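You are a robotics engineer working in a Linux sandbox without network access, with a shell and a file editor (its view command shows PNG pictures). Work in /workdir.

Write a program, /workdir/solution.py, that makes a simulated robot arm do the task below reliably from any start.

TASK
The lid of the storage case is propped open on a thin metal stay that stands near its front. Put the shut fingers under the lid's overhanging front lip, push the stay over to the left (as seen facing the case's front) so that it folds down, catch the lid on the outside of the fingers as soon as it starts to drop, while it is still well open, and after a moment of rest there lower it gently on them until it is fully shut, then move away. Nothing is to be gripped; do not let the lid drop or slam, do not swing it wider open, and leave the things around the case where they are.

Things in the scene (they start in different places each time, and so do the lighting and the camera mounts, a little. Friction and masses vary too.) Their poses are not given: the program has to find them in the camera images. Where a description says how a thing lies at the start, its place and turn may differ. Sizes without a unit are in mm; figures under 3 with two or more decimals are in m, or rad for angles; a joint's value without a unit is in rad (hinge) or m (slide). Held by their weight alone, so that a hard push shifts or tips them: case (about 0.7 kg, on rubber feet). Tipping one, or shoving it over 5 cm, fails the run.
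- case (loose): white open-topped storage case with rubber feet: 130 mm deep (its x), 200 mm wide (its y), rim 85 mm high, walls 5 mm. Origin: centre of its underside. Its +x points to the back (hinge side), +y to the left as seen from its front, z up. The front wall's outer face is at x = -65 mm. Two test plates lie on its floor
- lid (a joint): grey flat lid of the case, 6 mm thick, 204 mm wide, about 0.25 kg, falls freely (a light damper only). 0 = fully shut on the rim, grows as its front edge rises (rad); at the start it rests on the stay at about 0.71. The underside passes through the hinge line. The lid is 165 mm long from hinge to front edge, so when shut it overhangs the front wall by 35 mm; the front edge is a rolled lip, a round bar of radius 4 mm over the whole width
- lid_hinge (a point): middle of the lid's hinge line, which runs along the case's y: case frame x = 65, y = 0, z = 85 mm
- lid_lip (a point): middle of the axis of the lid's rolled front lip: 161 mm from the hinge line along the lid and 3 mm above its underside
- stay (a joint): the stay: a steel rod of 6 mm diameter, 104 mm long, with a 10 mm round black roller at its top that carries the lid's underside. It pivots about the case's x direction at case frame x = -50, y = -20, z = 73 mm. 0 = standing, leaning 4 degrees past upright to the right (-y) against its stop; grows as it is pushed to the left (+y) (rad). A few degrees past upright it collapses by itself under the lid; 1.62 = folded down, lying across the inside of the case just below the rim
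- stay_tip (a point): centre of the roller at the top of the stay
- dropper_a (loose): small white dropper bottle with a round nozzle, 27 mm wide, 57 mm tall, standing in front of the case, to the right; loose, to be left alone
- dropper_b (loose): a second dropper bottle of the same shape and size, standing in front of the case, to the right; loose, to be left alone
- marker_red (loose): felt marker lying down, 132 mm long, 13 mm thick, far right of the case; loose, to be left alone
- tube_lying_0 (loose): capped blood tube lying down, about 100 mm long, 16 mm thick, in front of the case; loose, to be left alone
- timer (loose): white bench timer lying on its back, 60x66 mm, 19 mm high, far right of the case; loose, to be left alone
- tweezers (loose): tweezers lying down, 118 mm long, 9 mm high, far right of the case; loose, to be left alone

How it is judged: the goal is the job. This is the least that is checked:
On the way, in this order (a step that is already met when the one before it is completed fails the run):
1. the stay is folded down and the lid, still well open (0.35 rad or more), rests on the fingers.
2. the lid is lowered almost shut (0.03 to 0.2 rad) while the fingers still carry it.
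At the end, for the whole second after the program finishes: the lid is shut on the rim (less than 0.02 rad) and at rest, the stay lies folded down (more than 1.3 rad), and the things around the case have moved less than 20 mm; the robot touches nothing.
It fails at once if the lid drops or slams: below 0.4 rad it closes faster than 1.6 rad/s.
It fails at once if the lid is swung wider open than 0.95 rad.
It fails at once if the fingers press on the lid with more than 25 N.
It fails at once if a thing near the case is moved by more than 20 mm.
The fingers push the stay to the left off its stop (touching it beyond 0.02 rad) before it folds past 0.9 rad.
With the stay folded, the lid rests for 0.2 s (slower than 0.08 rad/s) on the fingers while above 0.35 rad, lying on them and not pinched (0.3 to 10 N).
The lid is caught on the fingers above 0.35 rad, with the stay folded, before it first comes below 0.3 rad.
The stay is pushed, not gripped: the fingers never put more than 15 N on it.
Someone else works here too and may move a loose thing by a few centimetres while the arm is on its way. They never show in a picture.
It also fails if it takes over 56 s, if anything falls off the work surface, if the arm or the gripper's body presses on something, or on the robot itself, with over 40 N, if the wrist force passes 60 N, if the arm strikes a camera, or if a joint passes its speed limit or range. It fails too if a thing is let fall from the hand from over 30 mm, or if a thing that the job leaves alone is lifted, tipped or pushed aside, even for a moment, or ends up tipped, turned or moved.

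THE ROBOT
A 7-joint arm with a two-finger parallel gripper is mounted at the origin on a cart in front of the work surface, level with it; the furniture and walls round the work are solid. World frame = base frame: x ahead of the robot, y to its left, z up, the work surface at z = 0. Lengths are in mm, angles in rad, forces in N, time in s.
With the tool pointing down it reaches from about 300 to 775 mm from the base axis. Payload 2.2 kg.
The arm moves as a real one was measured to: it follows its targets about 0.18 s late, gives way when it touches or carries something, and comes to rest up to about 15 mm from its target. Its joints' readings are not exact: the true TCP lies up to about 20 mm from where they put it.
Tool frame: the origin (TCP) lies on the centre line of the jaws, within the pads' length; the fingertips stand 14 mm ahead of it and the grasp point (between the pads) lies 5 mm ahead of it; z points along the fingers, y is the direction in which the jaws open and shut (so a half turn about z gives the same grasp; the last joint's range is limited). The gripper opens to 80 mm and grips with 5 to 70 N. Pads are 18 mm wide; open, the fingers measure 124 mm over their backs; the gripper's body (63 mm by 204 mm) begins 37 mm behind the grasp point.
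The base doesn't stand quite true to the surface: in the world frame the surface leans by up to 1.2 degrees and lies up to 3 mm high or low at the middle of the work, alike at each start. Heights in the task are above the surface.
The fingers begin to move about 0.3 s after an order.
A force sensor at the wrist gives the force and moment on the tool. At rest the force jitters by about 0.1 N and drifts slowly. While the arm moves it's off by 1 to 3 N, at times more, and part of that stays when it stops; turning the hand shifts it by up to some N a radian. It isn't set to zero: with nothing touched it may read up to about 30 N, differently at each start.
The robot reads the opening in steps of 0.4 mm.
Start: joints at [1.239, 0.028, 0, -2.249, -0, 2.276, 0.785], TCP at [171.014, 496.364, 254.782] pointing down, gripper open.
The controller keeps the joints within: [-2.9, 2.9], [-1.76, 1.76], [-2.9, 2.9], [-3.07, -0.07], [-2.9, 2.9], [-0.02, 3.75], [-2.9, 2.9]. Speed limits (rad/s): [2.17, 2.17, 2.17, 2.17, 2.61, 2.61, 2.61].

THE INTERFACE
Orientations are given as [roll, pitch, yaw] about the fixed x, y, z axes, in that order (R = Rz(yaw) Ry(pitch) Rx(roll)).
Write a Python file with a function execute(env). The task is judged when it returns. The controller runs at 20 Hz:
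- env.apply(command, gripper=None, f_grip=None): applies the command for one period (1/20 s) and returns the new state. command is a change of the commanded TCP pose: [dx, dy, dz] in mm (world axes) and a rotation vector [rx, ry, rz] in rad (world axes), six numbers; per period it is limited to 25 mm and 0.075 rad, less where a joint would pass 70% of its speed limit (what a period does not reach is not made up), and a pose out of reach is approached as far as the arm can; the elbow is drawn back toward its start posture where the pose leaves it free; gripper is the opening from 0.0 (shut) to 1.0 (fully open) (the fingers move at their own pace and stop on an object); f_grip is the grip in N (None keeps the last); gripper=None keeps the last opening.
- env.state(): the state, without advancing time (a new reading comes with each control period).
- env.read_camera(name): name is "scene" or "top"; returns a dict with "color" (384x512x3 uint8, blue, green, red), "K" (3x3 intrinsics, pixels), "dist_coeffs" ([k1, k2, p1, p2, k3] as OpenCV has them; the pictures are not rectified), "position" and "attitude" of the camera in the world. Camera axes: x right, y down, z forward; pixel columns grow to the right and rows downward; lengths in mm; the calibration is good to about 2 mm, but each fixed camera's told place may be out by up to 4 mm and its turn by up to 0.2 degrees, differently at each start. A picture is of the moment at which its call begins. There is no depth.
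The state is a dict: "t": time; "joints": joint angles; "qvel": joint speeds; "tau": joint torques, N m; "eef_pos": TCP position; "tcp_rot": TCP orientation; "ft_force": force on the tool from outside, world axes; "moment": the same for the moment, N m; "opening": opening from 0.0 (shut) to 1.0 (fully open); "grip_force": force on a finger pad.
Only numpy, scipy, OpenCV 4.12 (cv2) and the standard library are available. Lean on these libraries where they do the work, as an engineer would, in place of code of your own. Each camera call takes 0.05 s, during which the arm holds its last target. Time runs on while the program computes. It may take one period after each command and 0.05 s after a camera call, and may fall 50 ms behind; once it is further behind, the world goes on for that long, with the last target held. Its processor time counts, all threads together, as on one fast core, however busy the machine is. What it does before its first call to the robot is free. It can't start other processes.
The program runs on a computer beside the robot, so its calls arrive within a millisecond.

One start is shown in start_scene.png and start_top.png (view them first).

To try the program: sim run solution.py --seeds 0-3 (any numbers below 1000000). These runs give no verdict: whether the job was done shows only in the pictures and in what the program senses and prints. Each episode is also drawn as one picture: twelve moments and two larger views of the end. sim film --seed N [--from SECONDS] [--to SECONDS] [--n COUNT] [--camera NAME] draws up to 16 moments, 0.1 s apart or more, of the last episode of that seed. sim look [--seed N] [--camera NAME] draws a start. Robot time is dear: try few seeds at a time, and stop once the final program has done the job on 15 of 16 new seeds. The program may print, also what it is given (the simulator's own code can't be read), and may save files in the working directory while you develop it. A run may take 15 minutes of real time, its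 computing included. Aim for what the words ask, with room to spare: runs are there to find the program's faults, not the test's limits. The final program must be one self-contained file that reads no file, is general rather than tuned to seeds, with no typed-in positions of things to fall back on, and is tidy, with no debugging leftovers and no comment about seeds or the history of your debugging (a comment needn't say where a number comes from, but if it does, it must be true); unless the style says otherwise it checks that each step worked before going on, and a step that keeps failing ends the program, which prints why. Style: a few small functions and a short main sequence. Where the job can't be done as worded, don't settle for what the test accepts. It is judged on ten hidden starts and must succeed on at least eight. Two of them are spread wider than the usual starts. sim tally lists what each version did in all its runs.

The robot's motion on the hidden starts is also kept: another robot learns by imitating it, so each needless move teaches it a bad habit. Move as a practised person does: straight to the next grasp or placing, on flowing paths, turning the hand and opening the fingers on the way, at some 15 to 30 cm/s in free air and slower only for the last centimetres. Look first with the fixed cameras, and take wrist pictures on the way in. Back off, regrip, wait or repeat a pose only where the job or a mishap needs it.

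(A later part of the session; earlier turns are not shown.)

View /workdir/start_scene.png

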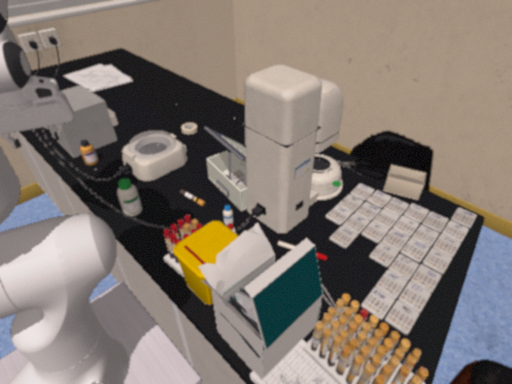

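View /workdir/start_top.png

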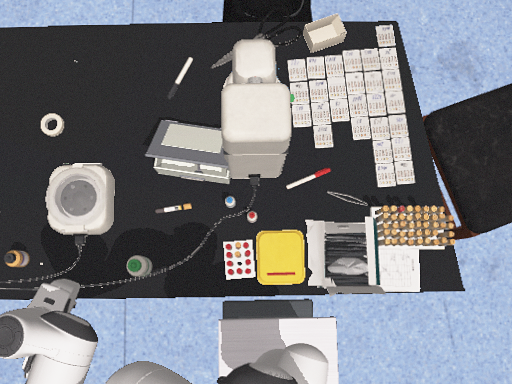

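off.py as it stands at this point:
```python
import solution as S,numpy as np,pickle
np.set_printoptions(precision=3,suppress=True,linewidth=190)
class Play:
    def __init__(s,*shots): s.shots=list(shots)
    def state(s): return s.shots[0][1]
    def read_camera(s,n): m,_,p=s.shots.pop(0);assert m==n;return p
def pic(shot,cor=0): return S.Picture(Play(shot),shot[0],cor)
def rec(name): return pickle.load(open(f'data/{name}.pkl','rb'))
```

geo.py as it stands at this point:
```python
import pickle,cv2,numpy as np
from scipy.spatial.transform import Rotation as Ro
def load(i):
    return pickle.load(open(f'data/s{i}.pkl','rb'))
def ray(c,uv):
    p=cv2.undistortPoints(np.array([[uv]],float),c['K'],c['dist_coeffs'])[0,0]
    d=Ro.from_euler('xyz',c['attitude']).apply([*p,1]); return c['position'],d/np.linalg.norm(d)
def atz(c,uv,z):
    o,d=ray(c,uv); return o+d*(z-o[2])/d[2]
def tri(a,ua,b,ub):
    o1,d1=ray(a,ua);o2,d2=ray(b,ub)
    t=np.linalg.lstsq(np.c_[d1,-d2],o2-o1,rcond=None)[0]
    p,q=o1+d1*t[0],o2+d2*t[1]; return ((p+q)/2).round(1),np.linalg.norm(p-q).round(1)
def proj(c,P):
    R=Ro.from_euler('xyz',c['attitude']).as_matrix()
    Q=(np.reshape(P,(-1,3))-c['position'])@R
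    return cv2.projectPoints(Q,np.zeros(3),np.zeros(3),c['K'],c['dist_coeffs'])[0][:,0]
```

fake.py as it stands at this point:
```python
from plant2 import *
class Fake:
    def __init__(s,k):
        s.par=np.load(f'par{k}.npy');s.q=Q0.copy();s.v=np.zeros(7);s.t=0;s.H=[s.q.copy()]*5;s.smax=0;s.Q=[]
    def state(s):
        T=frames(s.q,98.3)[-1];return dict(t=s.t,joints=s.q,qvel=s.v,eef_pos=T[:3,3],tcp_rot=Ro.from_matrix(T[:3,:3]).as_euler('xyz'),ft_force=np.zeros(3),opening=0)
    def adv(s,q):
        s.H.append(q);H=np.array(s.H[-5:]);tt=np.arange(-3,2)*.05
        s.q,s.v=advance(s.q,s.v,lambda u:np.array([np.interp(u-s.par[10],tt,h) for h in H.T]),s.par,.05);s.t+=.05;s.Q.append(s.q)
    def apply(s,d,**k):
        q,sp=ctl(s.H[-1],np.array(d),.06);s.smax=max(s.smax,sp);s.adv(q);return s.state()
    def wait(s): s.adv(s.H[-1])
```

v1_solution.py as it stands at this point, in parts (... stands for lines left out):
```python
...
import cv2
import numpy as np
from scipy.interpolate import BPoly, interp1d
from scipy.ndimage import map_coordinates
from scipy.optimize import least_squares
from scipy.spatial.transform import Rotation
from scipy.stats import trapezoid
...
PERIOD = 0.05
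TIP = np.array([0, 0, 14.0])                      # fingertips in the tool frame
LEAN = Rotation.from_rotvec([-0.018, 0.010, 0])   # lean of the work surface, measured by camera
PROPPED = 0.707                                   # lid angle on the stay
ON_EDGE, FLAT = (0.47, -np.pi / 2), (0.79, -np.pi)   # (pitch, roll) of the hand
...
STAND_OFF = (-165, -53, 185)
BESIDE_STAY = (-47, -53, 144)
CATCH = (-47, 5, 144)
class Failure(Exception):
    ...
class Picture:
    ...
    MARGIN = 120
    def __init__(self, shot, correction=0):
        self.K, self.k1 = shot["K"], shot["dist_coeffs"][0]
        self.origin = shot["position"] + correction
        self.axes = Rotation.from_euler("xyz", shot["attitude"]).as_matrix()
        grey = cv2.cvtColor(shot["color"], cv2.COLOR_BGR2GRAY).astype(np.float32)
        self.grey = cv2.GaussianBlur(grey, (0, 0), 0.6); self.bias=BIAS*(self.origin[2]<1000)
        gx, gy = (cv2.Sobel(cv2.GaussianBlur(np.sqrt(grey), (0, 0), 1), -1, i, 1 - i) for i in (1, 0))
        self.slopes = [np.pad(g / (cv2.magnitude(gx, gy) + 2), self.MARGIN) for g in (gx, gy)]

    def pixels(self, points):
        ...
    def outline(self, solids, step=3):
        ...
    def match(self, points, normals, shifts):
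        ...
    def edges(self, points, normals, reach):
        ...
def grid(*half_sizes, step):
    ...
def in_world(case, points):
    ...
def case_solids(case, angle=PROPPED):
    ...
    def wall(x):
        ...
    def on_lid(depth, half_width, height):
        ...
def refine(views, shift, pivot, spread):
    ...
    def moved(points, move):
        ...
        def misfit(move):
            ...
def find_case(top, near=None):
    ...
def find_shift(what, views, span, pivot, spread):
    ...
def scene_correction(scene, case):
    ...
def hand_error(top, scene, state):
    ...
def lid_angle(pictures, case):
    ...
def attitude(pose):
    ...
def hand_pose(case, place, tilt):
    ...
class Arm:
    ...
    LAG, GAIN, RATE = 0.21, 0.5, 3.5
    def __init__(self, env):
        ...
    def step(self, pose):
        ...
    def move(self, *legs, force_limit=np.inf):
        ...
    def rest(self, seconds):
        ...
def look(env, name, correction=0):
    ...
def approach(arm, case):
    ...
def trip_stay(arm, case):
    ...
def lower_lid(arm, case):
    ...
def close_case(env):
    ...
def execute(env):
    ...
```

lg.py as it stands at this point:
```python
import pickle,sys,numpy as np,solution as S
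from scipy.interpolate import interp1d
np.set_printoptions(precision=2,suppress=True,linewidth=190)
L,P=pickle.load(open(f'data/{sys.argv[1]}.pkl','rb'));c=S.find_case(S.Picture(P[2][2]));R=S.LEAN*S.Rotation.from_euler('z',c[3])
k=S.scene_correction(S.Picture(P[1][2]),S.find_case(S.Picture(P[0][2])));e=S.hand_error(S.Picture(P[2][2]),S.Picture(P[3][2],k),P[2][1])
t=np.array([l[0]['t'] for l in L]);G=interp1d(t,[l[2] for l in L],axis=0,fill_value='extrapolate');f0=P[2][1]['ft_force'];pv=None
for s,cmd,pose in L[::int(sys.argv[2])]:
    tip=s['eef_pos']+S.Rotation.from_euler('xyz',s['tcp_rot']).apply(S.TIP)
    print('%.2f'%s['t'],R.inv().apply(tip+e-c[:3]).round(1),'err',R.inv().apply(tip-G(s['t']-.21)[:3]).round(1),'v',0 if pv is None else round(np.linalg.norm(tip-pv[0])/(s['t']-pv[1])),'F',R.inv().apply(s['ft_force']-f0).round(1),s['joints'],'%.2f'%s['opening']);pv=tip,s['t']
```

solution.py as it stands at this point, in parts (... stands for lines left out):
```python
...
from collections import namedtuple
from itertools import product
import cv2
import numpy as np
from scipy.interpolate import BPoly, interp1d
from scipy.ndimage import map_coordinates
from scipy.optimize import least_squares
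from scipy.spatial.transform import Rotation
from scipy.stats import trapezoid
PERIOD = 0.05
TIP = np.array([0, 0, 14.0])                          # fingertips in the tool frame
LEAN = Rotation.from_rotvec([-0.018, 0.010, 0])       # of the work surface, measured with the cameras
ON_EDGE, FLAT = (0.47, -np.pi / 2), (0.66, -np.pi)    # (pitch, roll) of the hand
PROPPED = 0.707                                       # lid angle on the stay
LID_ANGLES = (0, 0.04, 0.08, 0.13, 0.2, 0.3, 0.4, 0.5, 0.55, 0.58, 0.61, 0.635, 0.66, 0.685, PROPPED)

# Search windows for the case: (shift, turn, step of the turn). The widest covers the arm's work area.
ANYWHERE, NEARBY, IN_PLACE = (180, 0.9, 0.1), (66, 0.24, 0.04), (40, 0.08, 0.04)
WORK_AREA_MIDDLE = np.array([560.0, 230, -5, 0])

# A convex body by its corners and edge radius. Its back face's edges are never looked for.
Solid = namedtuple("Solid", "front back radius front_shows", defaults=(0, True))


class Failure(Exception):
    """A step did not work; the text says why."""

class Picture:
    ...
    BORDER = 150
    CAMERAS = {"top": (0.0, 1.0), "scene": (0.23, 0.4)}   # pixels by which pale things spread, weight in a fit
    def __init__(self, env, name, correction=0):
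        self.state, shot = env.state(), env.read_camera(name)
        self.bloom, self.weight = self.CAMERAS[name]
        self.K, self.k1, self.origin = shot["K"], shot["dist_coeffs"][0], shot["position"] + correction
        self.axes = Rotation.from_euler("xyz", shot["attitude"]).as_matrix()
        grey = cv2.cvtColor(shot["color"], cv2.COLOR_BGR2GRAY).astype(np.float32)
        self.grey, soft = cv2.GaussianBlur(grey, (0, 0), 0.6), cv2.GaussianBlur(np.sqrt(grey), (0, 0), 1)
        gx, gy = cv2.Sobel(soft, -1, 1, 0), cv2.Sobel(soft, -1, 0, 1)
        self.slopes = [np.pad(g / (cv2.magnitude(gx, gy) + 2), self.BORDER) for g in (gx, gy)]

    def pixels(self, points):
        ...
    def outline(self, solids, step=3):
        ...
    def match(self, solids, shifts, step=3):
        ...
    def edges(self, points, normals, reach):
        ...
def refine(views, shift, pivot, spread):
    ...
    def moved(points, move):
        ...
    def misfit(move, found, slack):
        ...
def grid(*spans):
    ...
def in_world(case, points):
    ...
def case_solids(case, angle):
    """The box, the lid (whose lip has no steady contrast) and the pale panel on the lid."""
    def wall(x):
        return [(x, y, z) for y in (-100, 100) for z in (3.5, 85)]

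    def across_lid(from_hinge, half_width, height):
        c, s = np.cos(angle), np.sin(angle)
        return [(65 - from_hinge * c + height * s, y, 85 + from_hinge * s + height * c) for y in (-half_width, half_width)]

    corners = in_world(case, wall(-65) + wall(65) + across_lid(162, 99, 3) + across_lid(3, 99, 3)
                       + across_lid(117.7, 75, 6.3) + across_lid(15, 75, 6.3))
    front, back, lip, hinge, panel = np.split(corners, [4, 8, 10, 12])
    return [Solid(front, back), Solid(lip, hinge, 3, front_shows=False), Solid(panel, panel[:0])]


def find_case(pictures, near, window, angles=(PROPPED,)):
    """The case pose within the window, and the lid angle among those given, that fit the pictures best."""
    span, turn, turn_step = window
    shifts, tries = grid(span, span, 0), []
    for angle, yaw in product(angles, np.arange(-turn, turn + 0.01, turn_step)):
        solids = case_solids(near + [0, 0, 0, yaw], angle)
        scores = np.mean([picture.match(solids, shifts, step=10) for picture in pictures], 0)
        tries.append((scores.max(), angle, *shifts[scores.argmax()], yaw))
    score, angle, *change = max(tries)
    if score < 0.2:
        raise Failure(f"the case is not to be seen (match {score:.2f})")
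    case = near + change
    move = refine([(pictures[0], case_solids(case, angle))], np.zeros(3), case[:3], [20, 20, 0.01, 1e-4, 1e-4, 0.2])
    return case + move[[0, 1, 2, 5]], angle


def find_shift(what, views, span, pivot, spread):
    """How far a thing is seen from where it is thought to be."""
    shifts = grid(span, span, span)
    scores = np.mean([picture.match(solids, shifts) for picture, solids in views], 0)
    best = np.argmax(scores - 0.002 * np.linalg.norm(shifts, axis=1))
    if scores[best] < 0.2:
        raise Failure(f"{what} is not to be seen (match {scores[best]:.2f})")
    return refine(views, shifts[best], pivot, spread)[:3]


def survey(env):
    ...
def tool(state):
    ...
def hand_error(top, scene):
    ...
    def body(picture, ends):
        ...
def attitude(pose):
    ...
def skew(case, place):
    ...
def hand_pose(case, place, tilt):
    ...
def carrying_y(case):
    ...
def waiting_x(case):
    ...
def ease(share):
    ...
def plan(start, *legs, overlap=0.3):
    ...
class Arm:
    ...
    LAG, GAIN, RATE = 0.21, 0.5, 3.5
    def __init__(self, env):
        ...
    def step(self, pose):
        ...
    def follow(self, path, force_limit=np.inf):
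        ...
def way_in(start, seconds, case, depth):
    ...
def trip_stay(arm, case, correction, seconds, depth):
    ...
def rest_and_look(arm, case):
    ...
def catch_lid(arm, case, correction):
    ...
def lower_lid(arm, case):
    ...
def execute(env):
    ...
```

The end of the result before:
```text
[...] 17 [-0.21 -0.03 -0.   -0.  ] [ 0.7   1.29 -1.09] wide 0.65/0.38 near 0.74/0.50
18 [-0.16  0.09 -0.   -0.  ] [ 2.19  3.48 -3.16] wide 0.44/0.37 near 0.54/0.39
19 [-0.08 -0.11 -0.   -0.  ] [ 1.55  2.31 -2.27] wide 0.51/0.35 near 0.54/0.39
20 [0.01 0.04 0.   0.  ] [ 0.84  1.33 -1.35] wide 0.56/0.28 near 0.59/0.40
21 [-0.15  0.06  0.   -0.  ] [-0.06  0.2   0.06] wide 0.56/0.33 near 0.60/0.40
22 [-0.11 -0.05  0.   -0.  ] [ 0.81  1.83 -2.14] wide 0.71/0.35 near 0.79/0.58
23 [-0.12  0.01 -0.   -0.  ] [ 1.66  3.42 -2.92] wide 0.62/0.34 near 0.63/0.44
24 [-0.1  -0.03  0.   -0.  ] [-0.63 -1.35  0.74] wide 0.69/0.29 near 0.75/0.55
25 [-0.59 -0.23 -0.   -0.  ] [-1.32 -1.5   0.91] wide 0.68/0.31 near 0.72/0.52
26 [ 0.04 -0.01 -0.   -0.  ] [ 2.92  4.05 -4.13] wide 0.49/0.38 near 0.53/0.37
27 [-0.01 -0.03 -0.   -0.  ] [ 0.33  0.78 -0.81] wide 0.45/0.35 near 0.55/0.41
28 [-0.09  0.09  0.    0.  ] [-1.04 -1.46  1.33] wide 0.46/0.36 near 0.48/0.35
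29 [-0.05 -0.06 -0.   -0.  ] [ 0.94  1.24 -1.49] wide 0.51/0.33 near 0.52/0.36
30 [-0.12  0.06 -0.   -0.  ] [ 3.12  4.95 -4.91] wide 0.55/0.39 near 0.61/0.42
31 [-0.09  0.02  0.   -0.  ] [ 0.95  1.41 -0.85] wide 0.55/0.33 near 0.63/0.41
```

```bash
cd /workdir; cat > tv4.py <<'E'
from off import *
from geo import load
import cv2
np.set_printoptions(precision=2)
oc=S.case_solids;oi=S.Picture.__init__
R={k:rec(k)[1] for k in 'r0 r1 r2 r3 q0 q1 q4 q5 q6 q7'.split()};D=[load(i) for i in range(32)]
C=[S.survey(Play(*[(n,None,d[n][0]) for n in('top','scene')]))[0] for d in D];CR={k:S.survey(Play(*P[:2]))[0] for k,P in R.items()}
for w,sig,sat in((1,1,2),(2,1,2),(3,1,2),(2,.7,3),(2,.7,8),(2,1,6),(3,.7,8)):
    S.case_solids=lambda c,a:(lambda s:s+s[2:]*(w-1))(oc(c,a))
    def init(self,env,name,correction=0):
        col=env.shots[0][2]['color'];oi(self,env,name,correction);soft=cv2.GaussianBlur(np.sqrt(cv2.cvtColor(col,cv2.COLOR_BGR2GRAY).astype(np.float32)),(0,0),sig)
        gx,gy=cv2.Sobel(soft,-1,1,0),cv2.Sobel(soft,-1,0,1);self.slopes=[np.pad(g/(cv2.magnitude(gx,gy)+sat),self.BORDER) for g in(gx,gy)]
    S.Picture.__init__=init;o=[]
    for d,c in zip(D,C):
        top=pic(('top',None,d['top'][0]));g=S.grid(180,180,0);sc=np.max([top.match(S.case_solids(S.WORK_AREA_MIDDLE+[0,0,0,y],.707),g,10) for y in np.arange(-.9,.91,.1)],0);far=np.linalg.norm(g+S.WORK_AREA_MIDDLE[:3]-c[:3],axis=1)>60
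        g2=S.grid(66,66,0);s2=np.max([top.match(S.case_solids(c+[0,0,0,y],.707),g2,10) for y in np.arange(-.22,.23,.04)],0)
        o.append([sc[~far].max()/sc[far].max(),s2.max()/s2[np.linalg.norm(g2,axis=1)>12].max(),sc.max()])
    a=[];sh=S.grid(40,40,0)
    for k,P in R.items():
        p=pic(P[4]);c=CR[k];pr=np.array([max(p.match(S.case_solids(c+[0,0,0,y],a),sh,10).max() for y in(-.08,-.04,0,.04,.08)) for a in S.LID_ANGLES])
        c2,an=S.find_case([p],c,S.IN_PLACE,S.LID_ANGLES);a.append([pr[9:13].max()/pr[:7].max(),pr[9:13].max()/pr[13:].max(),an,np.linalg.norm(c2-c)])
    a=np.array(a);print(w,sig,sat,np.min(o,0),a[:,:2].min(0),a[:,2],a[:,3].max().round(1))
E
python3 tv4.py
```

```text
1 1 2 [1.19 1.07 0.39] [1.1  1.02] [0.61 0.64 0.66 0.64 0.61 0.64 0.64 0.66 0.64 0.61] 1.2
2 1 2 [1.29 1.18 0.44] [1.13 1.02] [0.61 0.64 0.66 0.64 0.64 0.64 0.64 0.66 0.64 0.61] 1.4
3 1 2 [1.34 1.07 0.46] [1.09 1.02] [0.64 0.64 0.66 0.64 0.64 0.64 0.64 0.66 0.64 0.61] 1.5
2 0.7 3 [1.29 1.21 0.39] [1.24 1.02] [0.64 0.64 0.64 0.64 0.64 0.64 0.64 0.66 0.64 0.61] 1.1
2 0.7 8 [1.32 1.22 0.27] [1.35 1.07] [0.64 0.64 0.64 0.64 0.64 0.64 0.64 0.66 0.64 0.64] 1.1
2 1 6 [1.33 1.18 0.31] [1.23 1.04] [0.64 0.64 0.64 0.61 0.64 0.64 0.64 0.66 0.64 0.64] 1.1
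3 0.7 8 [1.4  1.09 0.28] [1.35 1.06] [0.64 0.64 0.64 0.64 0.64 0.64 0.64 0.66 0.64 0.64] 1.1
```

```bash
cd /workdir; python3 - <<'E'
s=open('solution.py').read()
def rep(a,b):
    global s
    assert a in s,a
    s=s.replace(a,b)
rep('''        self.grey, soft = cv2.GaussianBlur(grey, (0, 0), 0.6), cv2.GaussianBlur(np.sqrt(grey), (0, 0), 1)
        gx, gy = cv2.Sobel(soft, -1, 1, 0), cv2.Sobel(soft, -1, 0, 1)
''','''        self.grey = cv2.GaussianBlur(grey, (0, 0), 0.6)
        gx, gy = (cv2.Sobel(np.sqrt(self.grey), -1, *order) for order in ((1, 0), (0, 1)))
''')
rep("(cv2.magnitude(gx, gy) + 2)","(cv2.magnitude(gx, gy) + 8)")
rep("front_shows=False), Solid(panel, panel[:0])]","front_shows=False)] + 2 * [Solid(panel, panel[:0])]")
rep("and the pale panel on the lid.","and, counted twice, the lid's pale panel.")
rep("if score < 0.2:","if score < POOR_MATCH:");rep("if scores[best] < 0.2:","if scores[best] < POOR_MATCH:")
rep("scores - 0.002 *","scores - 0.001 *")
rep("WORK_AREA_MIDDLE = np.array([560.0, 230, -5, 0])\n","WORK_AREA_MIDDLE = np.array([560.0, 230, -5, 0])\nPOOR_MATCH = 0.12\n")
open('solution.py','w').write(s)
E
cat > lg.py <<'E'
from off import *
import sys
from scipy.interpolate import interp1d
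np.set_printoptions(precision=2)
L,P=rec(sys.argv[1]);c,cor=S.survey(Play(*P[:2]));c,_=S.find_case([pic(P[2])],c,S.NEARBY);R=S.LEAN*S.Rotation.from_euler('z',c[3]);e=S.hand_error(pic(P[2]),pic(P[3],cor))
t=np.array([l[0]['t'] for l in L]);G=interp1d(t,[l[2] for l in L],axis=0,fill_value='extrapolate');f0=P[2][1]['ft_force'];pv=None
for s,cmd,pose in L[::int(sys.argv[2])]:
    tip=S.tool(s)[0]
    if s['t']>float(sys.argv[3]): print('%.2f'%s['t'],R.inv().apply(tip+e-c[:3]).round(1),'err',R.inv().apply(tip-G(s['t']-.21)[:3]).round(1),'v',0 if pv is None else round(np.linalg.norm(tip-pv[0])/(s['t']-pv[1])),'F',R.inv().apply(s['ft_force']-f0).round(1),s['joints'])
    pv=tip,s['t']
E
python3 ev.py q 0 1 5 6 7; python3 lg.py q1 2 2.2
```

View /workdir/t.png

```text
0 [633.87 236.88  -0.02] n 9 moved [ 0.  0. -0.] hand [-1.5  0.6 -5.6] catch 0.635 [-0.2   -0.1    0.001] end 0 [0.8   0.7   0.002] err push [-1.3 -1.8] [ 0.5 -0.5] low x -1.2 4.2 q4 -2.66 q5 -2.52
1 [634.47 292.07   0.56] n 9 moved [-0.  0. -0.] hand [-7.9  5.1 -4.7] catch 0.635 [ 0.2    0.    -0.001] end 0.04 [ 3.5    2.1   -0.051] err push [-0.7 -5.2] [5.8 1.2] low x -5.3 5.2 q4 -2.62 q5 -2.74
5 [562.47 296.13   0.4 ] n 9 moved [-0.  0. -0.] hand [-5.7 -0.4 -4.6] catch 0.635 [-0.    -0.    -0.001] end 0 [ 2.4    0.3   -0.005] err push [-1.2 -2.4] [1.  0.6] low x -0.5 4.4 q4 -2.77 q5 -2.78
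6 [607.07 272.75   0.21] n 9 moved [-0.     0.    -0.001] hand [-4.6 -0.7 -4.3] catch 0.635 [-0.    -0.1    0.001] end 0.04 [ 1.7    0.7   -0.005] err push [-1.5 -2.2] [0.7 0.1] low x -0.7 4.7 q4 -2.70 q5 -2.76
7 [548.7  278.58  -0.24] n 9 moved [-0.  0.  0.] hand [-4.6 -1.2 -3.7] catch 0.61 [ 0.2    0.1   -0.002] end 0 [0.8   0.7   0.002] err push [-1.8 -2.2] [2.  0.4] low x -0.4 0.7 q4 -2.64 q5 -1.96
2.23 [-206.6   43.9  191.2] err [-9.7  1.  -0.4] v 216 F [ 2.6  0.5 -1.1] [ 0.76 -0.04 -0.2  -2.62 -2.11  2.49  1.79]
2.33 [-201.9   25.4  187.3] err [-10.1   2.7  -1.7] v 195 F [ 0.5  0.4 -0.2] [ 0.72 -0.01 -0.21 -2.6  -2.25  2.51  1.87]
2.42 [-194.9    9.2  186. ] err [-7.4  4.  -0.7] v 177 F [-0.2  0.2 -0.3] [ 0.69  0.01 -0.23 -2.58 -2.36  2.52  1.93]
2.52 [-187.7   -4.9  185.5] err [-3.8  4.4  0.7] v 159 F [0.7 1.7 0.9] [ 0.66  0.03 -0.23 -2.55 -2.47  2.54  1.99]
2.62 [-182.3  -17.2  184.3] err [-1.4  3.9  1. ] v 134 F [1.2 0.8 0.9] [ 0.63  0.05 -0.24 -2.53 -2.56  2.56  2.04]
2.73 [-179.1  -27.3  182.1] err [-0.5  3.   0. ] v 108 F [ 0.1 -0.5  0.1] [ 0.61  0.07 -0.24 -2.51 -2.63  2.57  2.08]
2.83 [-176.6  -35.3  180.1] err [ 0.   1.8 -1. ] v 86 F [0. 0. 0.] [ 0.59  0.09 -0.23 -2.5  -2.69  2.58  2.11]
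3.02 [-167.6  -40.   178.3] err [-2.1  1.3  0. ] v 51 F [ 0.6 -0.1  0. ] [ 0.56  0.11 -0.22 -2.46 -2.73  2.59  2.14]
3.12 [-162.1  -38.1  177.6] err [-1.4  2.4  0.5] v 59 F [-0.2  0.1  0.1] [ 0.56  0.13 -0.21 -2.45 -2.74  2.59  2.15]
3.23 [-153.3  -35.7  177. ] err [2.2 3.7 1.1] v 92 F [ 0.9  0.6 -0.9] [ 0.55  0.15 -0.19 -2.42 -2.74  2.59  2.15]
3.33 [-141.7  -34.6  175.8] err [1.7 3.1 2.5] v 117 F [ 0.4  1.5 -0.6] [ 0.54  0.18 -0.18 -2.39 -2.74  2.6   2.15]
3.42 [-129.7  -35.4  172.8] err [0.  1.9 2.4] v 124 F [1.6 0.7 0.1] [ 0.52  0.21 -0.16 -2.35 -2.74  2.61  2.15]
3.52 [-117.5  -37.5  168.7] err [-1.1  0.5  1.2] v 131 F [-0.8  1.9 -0.8] [ 0.5   0.25 -0.14 -2.3  -2.74  2.61  2.15]
3.62 [-104.7  -39.9  164.2] err [-1.3 -0.3 -0.1] v 138 F [ 0.6  0.2 -1.8] [ 0.48  0.29 -0.12 -2.26 -2.74  2.62  2.15]
3.73 [-91.8 -42.1 159.6] err [-0.9 -0.1 -1.1] v 138 F [ 1.7  0.7 -1.3] [ 0.46  0.33 -0.1  -2.21 -2.74  2.63  2.15]
3.83 [-79.7 -44.1 155. ] err [-0.5  0.4 -1.6] v 131 F [ 0.9  0.3 -1. ] [ 0.44  0.36 -0.09 -2.16 -2.74  2.64  2.15]
3.92 [-69.5 -46.3 150.5] err [-0.7  0.9 -1.6] v 114 F [ 0.2  1.1 -1.6] [ 0.42  0.4  -0.07 -2.12 -2.74  2.64  2.15]
4.03 [-61.7 -48.1 146.4] err [-0.7  1.4 -1.8] v 90 F [ 0.   1.3 -1. ] [ 0.4   0.42 -0.05 -2.09 -2.74  2.65  2.13]
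4.12 [-56.1 -48.  143.5] err [-0.3  1.5 -2.1] v 63 F [ 0.6 -0.1 -0.4] [ 0.39  0.44 -0.03 -2.07 -2.74  2.65  2.12]
4.22 [-52.8 -45.1 142.1] err [ 0.3  1.4 -2.1] v 47 F [ 0.8 -0.3 -1.1] [ 0.37  0.45 -0.01 -2.06 -2.74  2.65  2.11]
4.33 [-51.  -39.1 141.8] err [ 1.4  1.5 -2.1] v 63 F [-0.8 -0.6  0.6] [ 0.36  0.45  0.01 -2.06 -2.74  2.65  2.1 ]
4.42 [-49.8 -33.  141.9] err [ 2.5 -0.7 -2. ] v 62 F [-3.1 -1.7  0.8] [ 0.35  0.45  0.03 -2.06 -2.74  2.65  2.09]
4.53 [-48.6 -26.5 142.1] err [ 3.5 -3.2 -1.9] v 66 F [-2.2 -1.4  1.2] [ 0.34  0.45  0.04 -2.06 -2.74  2.65  2.08]
4.62 [-47.6 -17.3 141.6] err [ 4.3 -3.  -2.4] v 93 F [ 0.3 -2.2 -1.3] [ 0.34  0.45  0.06 -2.06 -2.74  2.65  2.07]
4.72 [-46.7  -5.3 140.8] err [ 5.1 -0.  -3.2] v 121 F [-0.6 -1.7 -0.7] [ 0.34  0.45  0.08 -2.07 -2.74  2.65  2.06]
4.83 [-45.7   6.2 140.3] err [ 5.8  2.5 -3.7] v 116 F [ 0.3  0.1 -1.5] [ 0.34  0.45  0.1  -2.07 -2.74  2.64  2.06]
4.92 [-46.1  14.9 139.1] err [ 5.2  2.2 -4.8] v 88 F [-0.2 -0.  -2.2] [ 0.34  0.45  0.11 -2.08 -2.74  2.62  2.05]
5.03 [-47.5  21.  138.8] err [ 3.7 -0.2 -5.2] v 63 F [ 0.1 -0.7 -1.6] [ 0.34  0.45  0.12 -2.09 -2.73  2.61  2.05]
5.12 [-48.8  25.4 139.8] err [ 2.3 -2.5 -4.1] v 47 F [ 0.7 -1.  -1.5] [ 0.34  0.44  0.13 -2.1  -2.73  2.61  2.04]
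5.22 [-49.6  29.3 141.8] err [ 1.3 -3.1 -2.1] v 44 F [ 1.1  0.  -1.8] [ 0.34  0.44  0.14 -2.11 -2.73  2.61  2.04]
5.33 [-50.2  32.7 143.8] err [ 0.8 -2.1 -0.2] v 39 F [-0.4  0.4 -0.5] [ 0.34  0.43  0.14 -2.11 -2.73  2.61  2.03]
5.42 [-50.7  34.9 145. ] err [ 0.2 -0.3  1. ] v 26 F [-0.1 -0.6 -1.6] [ 0.34  0.43  0.14 -2.11 -2.72  2.61  2.03]
5.53 [-51.1  35.7 145. ] err [-0.2  0.5  1.1] v 9 F [ 0.1 -0.5 -1.1] [ 0.34  0.42  0.15 -2.12 -2.72  2.6   2.03]
5.76 [-51.6  35.5 144.6] err [-0.7  0.3  0.7] v 3 F [ 0.1  0.3 -1.6] [ 0.33  0.42  0.15 -2.12 -2.72  2.6   2.03]
5.86 [-51.6  35.5 144.7] err [-0.7  0.3  0.7] v 1 F [-0.  -0.1 -1.5] [ 0.33  0.42  0.15 -2.12 -2.72  2.6   2.02]
5.96 [-51.6  35.5 144.7] err [-0.7  0.2  0.8] v 0 F [-0.5 -0.2 -1.5] [ 0.33  0.42  0.15 -2.12 -2.72  2.6   2.01]
6.06 [-51.9  35.4 144.4] err [-0.5 -0.7  0.7] v 4 F [-0.1 -1.3 -0.4] [ 0.33  0.42  0.15 -2.12 -2.72  2.6   1.99]
6.16 [-52.5  35.6 143.7] err [-0.4 -2.3  0.5] v 10 F [ 0.2 -0.7 -1.3] [ 0.33  0.42  0.15 -2.12 -2.72  2.6   1.95]
6.26 [-53.7  36.9 142.5] err [-0.4 -3.5  0.1] v 22 F [ 0.4 -0.4 -0.2] [ 0.33  0.42  0.15 -2.12 -2.72  2.61  1.89]
6.36 [-55.4  41.5 140.5] err [-0.5 -2.1 -0.6] v 53 F [-0.1 -0.1 -1.2] [ 0.34  0.42  0.15 -2.12 -2.71  2.62  1.81]
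6.46 [-57.3  47.9 138.4] err [-0.6  0.5 -1.2] v 71 F [ 0.1 -0.5 -1.7] [ 0.35  0.42  0.15 -2.12 -2.71  2.63  1.71]
6.56 [-59.5  53.3 136.4] err [-0.7  1.9 -1.2] v 61 F [-0.1  0.9 -0.8] [ 0.36  0.42  0.14 -2.12 -2.7   2.65  1.6 ]
6.66 [-61.7  56.7 134.6] err [-0.9  1.7 -0.9] v 45 F [-0.8 -0.3 -1. ] [ 0.38  0.42  0.13 -2.12 -2.7   2.67  1.48]
6.76 [-64.2  58.6 132.6] err [-1.5  0.3 -0.6] v 37 F [ 0.3 -0.5 -0.2] [ 0.4   0.42  0.11 -2.12 -2.69  2.68  1.36]
6.86 [-66.8  60.2 130.3] err [-2.3 -1.  -0.4] v 38 F [ 1.3  0.7 -1.1] [ 0.41  0.42  0.1  -2.12 -2.69  2.7   1.24]
6.96 [-69.3  62.3 128.1] err [-3.1 -1.4  0. ] v 40 F [-0.4  1.7 -0.7] [ 0.42  0.42  0.09 -2.12 -2.68  2.71  1.12]
7.06 [-71.6  64.8 126.1] err [-3.8 -0.9  0.8] v 40 F [ 0.5  0.2 -1.5] [ 0.43  0.42  0.08 -2.12 -2.68  2.73  1.  ]
7.16 [-73.8  67.2 124.3] err [-4.6 -0.3  1.9] v 38 F [ 0.7  2.7 -1.2] [ 0.45  0.42  0.07 -2.12 -2.67  2.74  0.88]
7.26 [-75.8  68.8 122.7] err [-5.2  0.   3.5] v 30 F [ 0.1  0.5 -1.6] [ 0.45  0.42  0.06 -2.12 -2.67  2.75  0.77]
7.36 [-77.   69.4 121.3] err [-5.2 -0.1  5. ] v 19 F [-1.   1.5 -0.5] [ 0.46  0.42  0.06 -2.12 -2.66  2.76  0.66]
7.46 [-77.2  69.6 118.5] err [-4.2 -0.4  5.4] v 28 F [0.5 0.5 0. ] [ 0.46  0.43  0.06 -2.11 -2.66  2.77  0.58]
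7.56 [-77.1  70.1 113.6] err [-3.  -0.1  4.1] v 49 F [-0.6  1.3 -1.1] [ 0.46  0.44  0.06 -2.11 -2.66  2.78  0.51]
7.66 [-77.6  70.8 107.2] err [-2.2  0.5  1.5] v 65 F [-0.8  0.9 -1.1] [ 0.45  0.45  0.06 -2.1  -2.65  2.78  0.46]
7.76 [-78.5  71.6 100.5] err [-1.8  1.4 -1.1] v 68 F [ 0.1  0.3 -0.3] [ 0.44  0.47  0.07 -2.1  -2.65  2.78  0.43]
7.86 [-79.5  71.5  95.1] err [-1.3  1.2 -2.1] v 55 F [-0.4  2.1 -2. ] [ 0.42  0.48  0.09 -2.1  -2.65  2.77  0.41]
7.96 [-79.7  71.3  91.2] err [ 0.1  1.1 -1.6] v 39 F [ 0.1  2.1 -1.1] [ 0.4   0.49  0.11 -2.1  -2.65  2.76  0.39]
8.06 [-79.1  71.8  88. ] err [ 2.2  1.5 -0.4] v 33 F [-0.4  3.7 -1.4] [ 0.37  0.5   0.14 -2.1  -2.65  2.75  0.39]
8.16 [-78.6  72.1  84.3] err [4.2 1.8 0.4] v 37 F [ 0.3  2.3 -1.5] [ 0.35  0.51  0.16 -2.1  -2.65  2.74  0.38]
8.26 [-79.2  72.1  79.7] err [5.1 1.8 0.2] v 47 F [ 0.2  3.1 -1.7] [ 0.34  0.52  0.18 -2.1  -2.66  2.72  0.38]
8.36 [-80.7  71.7  74.8] err [ 5.1  1.5 -0.2] v 51 F [ 0.8  3.1 -1.9] [ 0.32  0.53  0.19 -2.11 -2.66  2.7   0.38]
8.46 [-83.   70.9  70. ] err [ 4.3  0.6 -0.5] v 54 F [ 1.4  2.9 -2.2] [ 0.31  0.53  0.21 -2.11 -2.67  2.69  0.38]
8.56 [-85.9  70.1  65.7] err [ 2.9 -0.2 -0.5] v 52 F [ 1.3  3.1 -2.1] [ 0.29  0.54  0.22 -2.12 -2.68  2.67  0.38]
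8.66 [-87.7  69.5  63.6] err [ 2.3 -0.8  0.9] v 29 F [ 1.   2.8 -0.9] [ 0.28  0.54  0.23 -2.13 -2.69  2.66  0.38]
8.76 [-88.7  69.4  62.9] err [ 2.2 -0.8  3. ] v 12 F [ 1.6  2.5 -0.5] [ 0.27  0.54  0.24 -2.13 -2.69  2.66  0.38]
8.86 [-89.7  70.   62. ] err [ 1.9 -0.3  4. ] v 14 F [1.  2.4 0.2] [ 0.26  0.54  0.25 -2.14 -2.69  2.65  0.38]
8.96 [-90.9  70.5  60.5] err [1.  0.2 3.4] v 20 F [ 1.2  3.  -0.6] [ 0.26  0.55  0.26 -2.14 -2.7   2.65  0.38]
9.06 [-93.6  70.7  58.3] err [-1.1  0.5  1.3] v 35 F [ 2.2  1.9 -0.3] [ 0.25  0.55  0.26 -2.15 -2.7   2.64  0.38]
9.16 [-99.1  70.8  54.5] err [-1.3  0.5 -2.8] v 67 F [1.8 2.6 0. ] [ 0.24  0.55  0.27 -2.16 -2.7   2.63  0.38]
9.26 [-107.5   70.8   51.3] err [ 0.8  0.5 -7.5] v 90 F [ 2.1  2.8 -1.1] [ 0.23  0.54  0.28 -2.19 -2.71  2.62  0.38]
9.36 [-118.1   70.5   53.4] err [ 4.5  0.2 -9.5] v 108 F [ 0.7  2.  -1.6] [ 0.22  0.52  0.29 -2.23 -2.71  2.61  0.38]
9.46 [-128.9   70.4   63.2] err [ 7.6  0.  -7. ] v 146 F [ 1.5  3.7 -2.1] [ 0.2   0.47  0.3  -2.27 -2.71  2.61  0.39]
9.56 [-139.    70.1   79.3] err [ 8.9 -0.3 -1.3] v 190 F [ 2.3  3.1 -0.5] [ 0.19  0.41  0.31 -2.32 -2.71  2.61  0.41]
9.66 [-149.6   70.6   97.6] err [7.2 0.2 3.7] v 211 F [ 0.9  1.8 -0.9] [ 0.19  0.34  0.32 -2.36 -2.71  2.63  0.42]
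9.76 [-159.2   71.   115.8] err [3.8 0.7 5.8] v 206 F [1.1 2.2 0.4] [ 0.18  0.27  0.33 -2.4  -2.71  2.67  0.43]
9.86 [-166.    70.6  131.9] err [0.6 0.3 4.4] v 175 F [1.  1.8 0.3] [ 0.18  0.21  0.33 -2.42 -2.71  2.7   0.44]
```

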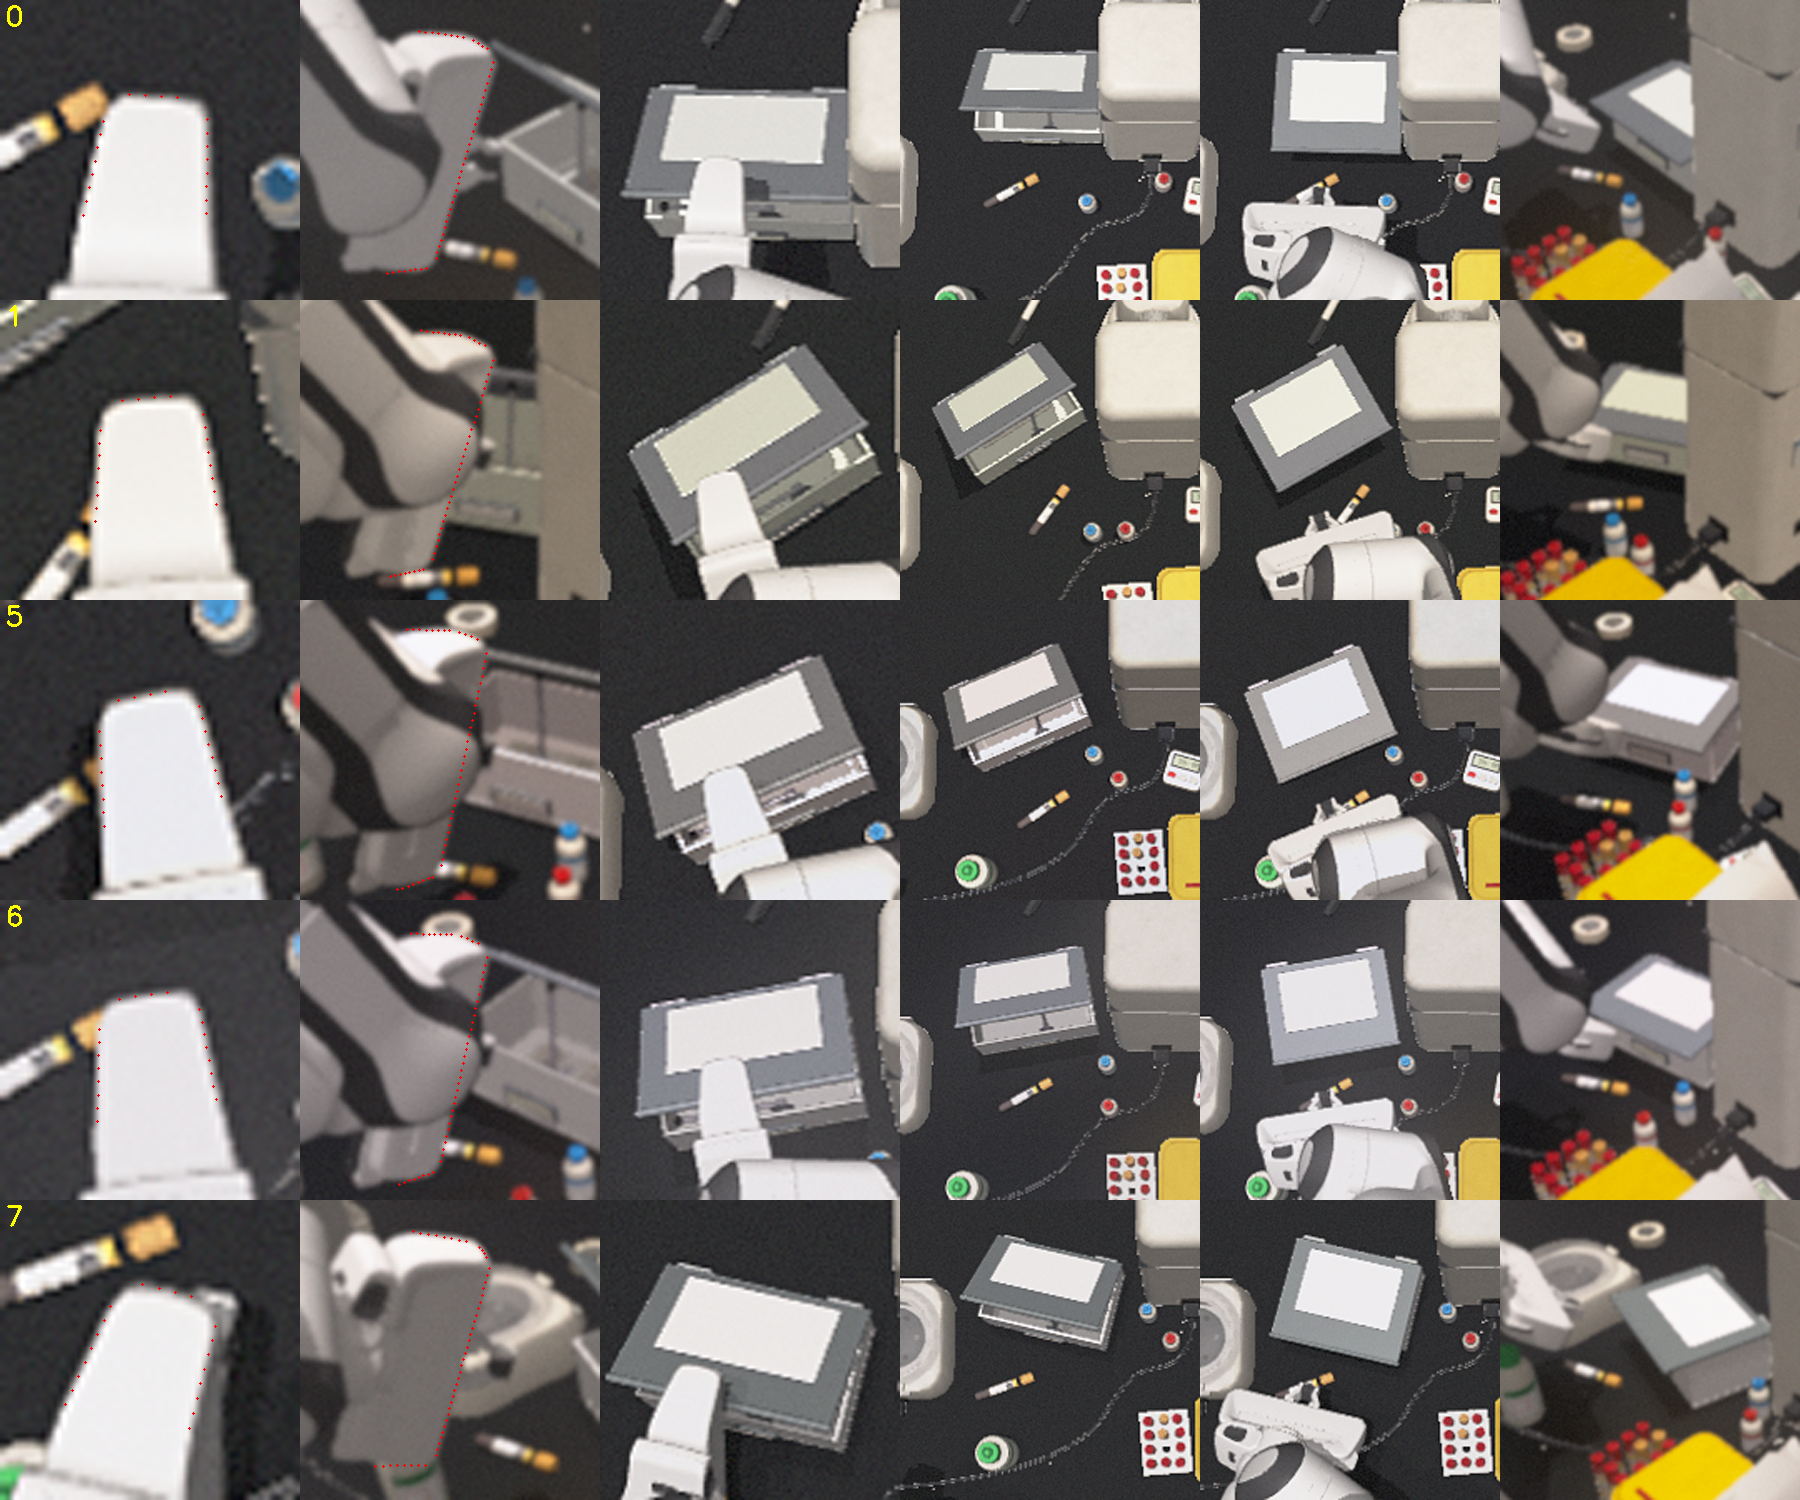

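```bash
cd /workdir; cat > tune2.py <<'E'
from fake import *
import solution as S
from multiprocessing import Pool
np.set_printoptions(precision=1)
PP=[np.r_[p[:2],-5,p[2]] for p in np.load('poses.npy')[[1,7,18,22,13,26,0,6]]]
def trial(c,k,gain,rate,pitch,rollx,midx,lowx,TA,TB,ov,mz=110):
    env=Fake(k);S.Arm.GAIN,S.Arm.RATE=gain,rate;arm=S.Arm(env);arm.follow(S.way_in(arm.pose,2.7,c,0));arm.follow([arm.pose]*8)
    for _ in range(3): env.wait()
    F=(pitch,-np.pi);y=S.carrying_y(c);rolling=S.hand_pose(c,(rollx,y,134),np.mean([S.ON_EDGE,F],0))
    flat,low,out,away=(S.hand_pose(c,(x,y,z),F) for x,z in((midx,mz),(lowx,57),(-165,75),(-165,150)));n=len(env.Q)
    arm.follow(np.vstack([S.plan(arm.pose,(TA,rolling,flat),(TB,low),overlap=ov),S.plan(low,(1.1,out,away))]))
    R=S.LEAN*S.Rotation.from_euler('z',c[3]);T=np.array([R.inv().apply(frames(q,112.3)[-1][:3,3]-c[:3]) for q in env.Q[n:]])
    # lip coordinate along a flat finger
    d=np.array([np.cos(pitch),-np.sin(pitch)]);nn=np.array([np.sin(pitch),np.cos(pitch)]);A=np.linspace(-.3,.8,400);lip=np.c_[65-161*np.cos(A)+3*np.sin(A),85+161*np.sin(A)+3*np.cos(A)]
    s=[];an=[]
    for t in T[:,[0,2]]:
        h=(lip-t)@nn-13.5;a=np.interp(0,h,A);an.append(a);s.append((t-[np.interp(a,A,lip[:,0]),np.interp(a,A,lip[:,1])])@d)
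        if a<0: break
    s,an=np.array(s),np.array(an);w=an<.36;sw=s[w]
    return [(sw-np.minimum.accumulate(sw)).max(),s[-1],sw.max(),-np.diff(an[w]).min()*200,(an[-2]-an[-1])*200,T[:,2].min(),T[T[:,2]<92,0].max()]
def job(g): return g,np.array([trial(c,k%4,*g) for k,c in enumerate(PP)])
if __name__=='__main__':
    G=[(.5,3.5,.66,-64,-71,-89,1.9,1.7,.5),(.8,3,.66,-64,-71,-89,1.9,1.7,.5),(.8,2,.66,-64,-71,-89,1.9,1.7,.5),(.5,1.5,.66,-64,-71,-89,1.9,1.7,.5),
       (.5,3.5,.66,-58,-68,-91,1.9,1.7,.5),(.5,3.5,.58,-58,-69,-91,1.9,1.7,.5),(.7,3,.6,-58,-69,-91,1.9,2.,.7),(.7,3,.6,-56,-66,-91,1.9,2.2,.6,120),(.7,3,.66,-56,-66,-91,1.9,2.2,.6,120),(.7,3,.66,-55,-64,-91,1.8,2.2,.5,124),(.7,4.5,.66,-56,-66,-91,1.9,2.2,.6,120),(.5,3.5,.66,-56,-66,-91,1.9,2.2,.6,120)]
    print('upslope, s at shut, s max, max speed*10, landing*10, zmin, xmax')
    for g,o in Pool(4).imap(job,G): print(g,o[:,0],'max',o.max(0),'min',o.min(0)[[1,5]])
E
OMP_NUM_THREADS=1 python3 tune2.py
```

```text
upslope, s at shut, s max, max speed*10, landing*10, zmin, xmax
(0.5, 3.5, 0.66, -64, -71, -89, 1.9, 1.7, 0.5) [6.6 1.3 0.  1.7 8.1 3.4 3.2 2.4] max [  8.1  25.3  32.4   3.8   3.1  57.4 -76. ] min [21.3 54.2]
(0.8, 3, 0.66, -64, -71, -89, 1.9, 1.7, 0.5) [6.9 1.4 0.  1.8 6.4 1.7 1.7 2. ] max [  6.9  24.7  32.    4.    3.4  57.  -76.1] min [20.  54.1]
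(0.8, 2, 0.66, -64, -71, -89, 1.9, 1.7, 0.5) [5.2 1.1 0.  1.6 4.6 0.6 1.1 2.1] max [  5.2  25.4  31.6   3.8   3.3  57.4 -76.3] min [22. 54.]
(0.5, 1.5, 0.66, -64, -71, -89, 1.9, 1.7, 0.5) [3.7 0.9 0.  1.5 3.1 0.9 1.3 1.9] max [  3.7  27.   31.2   3.5   2.4  57.8 -76.5] min [21.9 53.5]
(0.5, 3.5, 0.66, -58, -68, -91, 1.9, 1.7, 0.5) [1.5 0.3 0.  1.3 1.  0.1 0.  1. ] max [  1.5  23.5  34.4   4.2   2.8  57.6 -73.5] min [18.1 53.5]
(0.5, 3.5, 0.58, -58, -69, -91, 1.9, 1.7, 0.5) [1.3 0.  0.  1.5 1.3 0.  0.  0.6] max [  1.5  21.   30.6   3.8   3.1  57.5 -74.4] min [16.5 54.2]
(0.7, 3, 0.6, -58, -69, -91, 1.9, 2.0, 0.7) [1.1 0.  0.  1.  0.9 0.1 0.  0.4] max [  1.1  23.   31.    3.3   3.1  57.3 -74.5] min [17.6 53.9]
(0.7, 3, 0.6, -56, -66, -91, 1.9, 2.2, 0.6, 120) [3.9 0.  0.  2.2 3.7 0.  0.4 2.2] max [  3.9  21.4  33.3   3.5   2.8  57.6 -72. ] min [17.1 53.9]
(0.7, 3, 0.66, -56, -66, -91, 1.9, 2.2, 0.6, 120) [3.5 0.  0.  2.5 3.3 0.1 0.7 2.9] max [  3.5  22.6  35.1   3.7   2.8  57.6 -72. ] min [18.  53.8]
(0.7, 3, 0.66, -55, -64, -91, 1.8, 2.2, 0.5, 124) [4.2 0.  0.  3.2 4.  0.1 1.5 3.3] max [  4.2  23.   36.3   3.9   3.   57.6 -71.3] min [18.1 54.1]
(0.7, 4.5, 0.66, -56, -66, -91, 1.9, 2.2, 0.6, 120) [3.9 0.1 0.  2.8 3.7 0.  1.  3.1] max [  3.9  21.5  35.1   4.    3.2  57.7 -71.9] min [15.8 54.2]
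(0.5, 3.5, 0.66, -56, -66, -91, 1.9, 2.2, 0.6, 120) [3.1 0.  0.  2.6 2.6 0.3 0.6 2.7] max [  3.1  22.1  35.1   3.7   2.7  57.5 -71.9] min [16.7 53.9]
```

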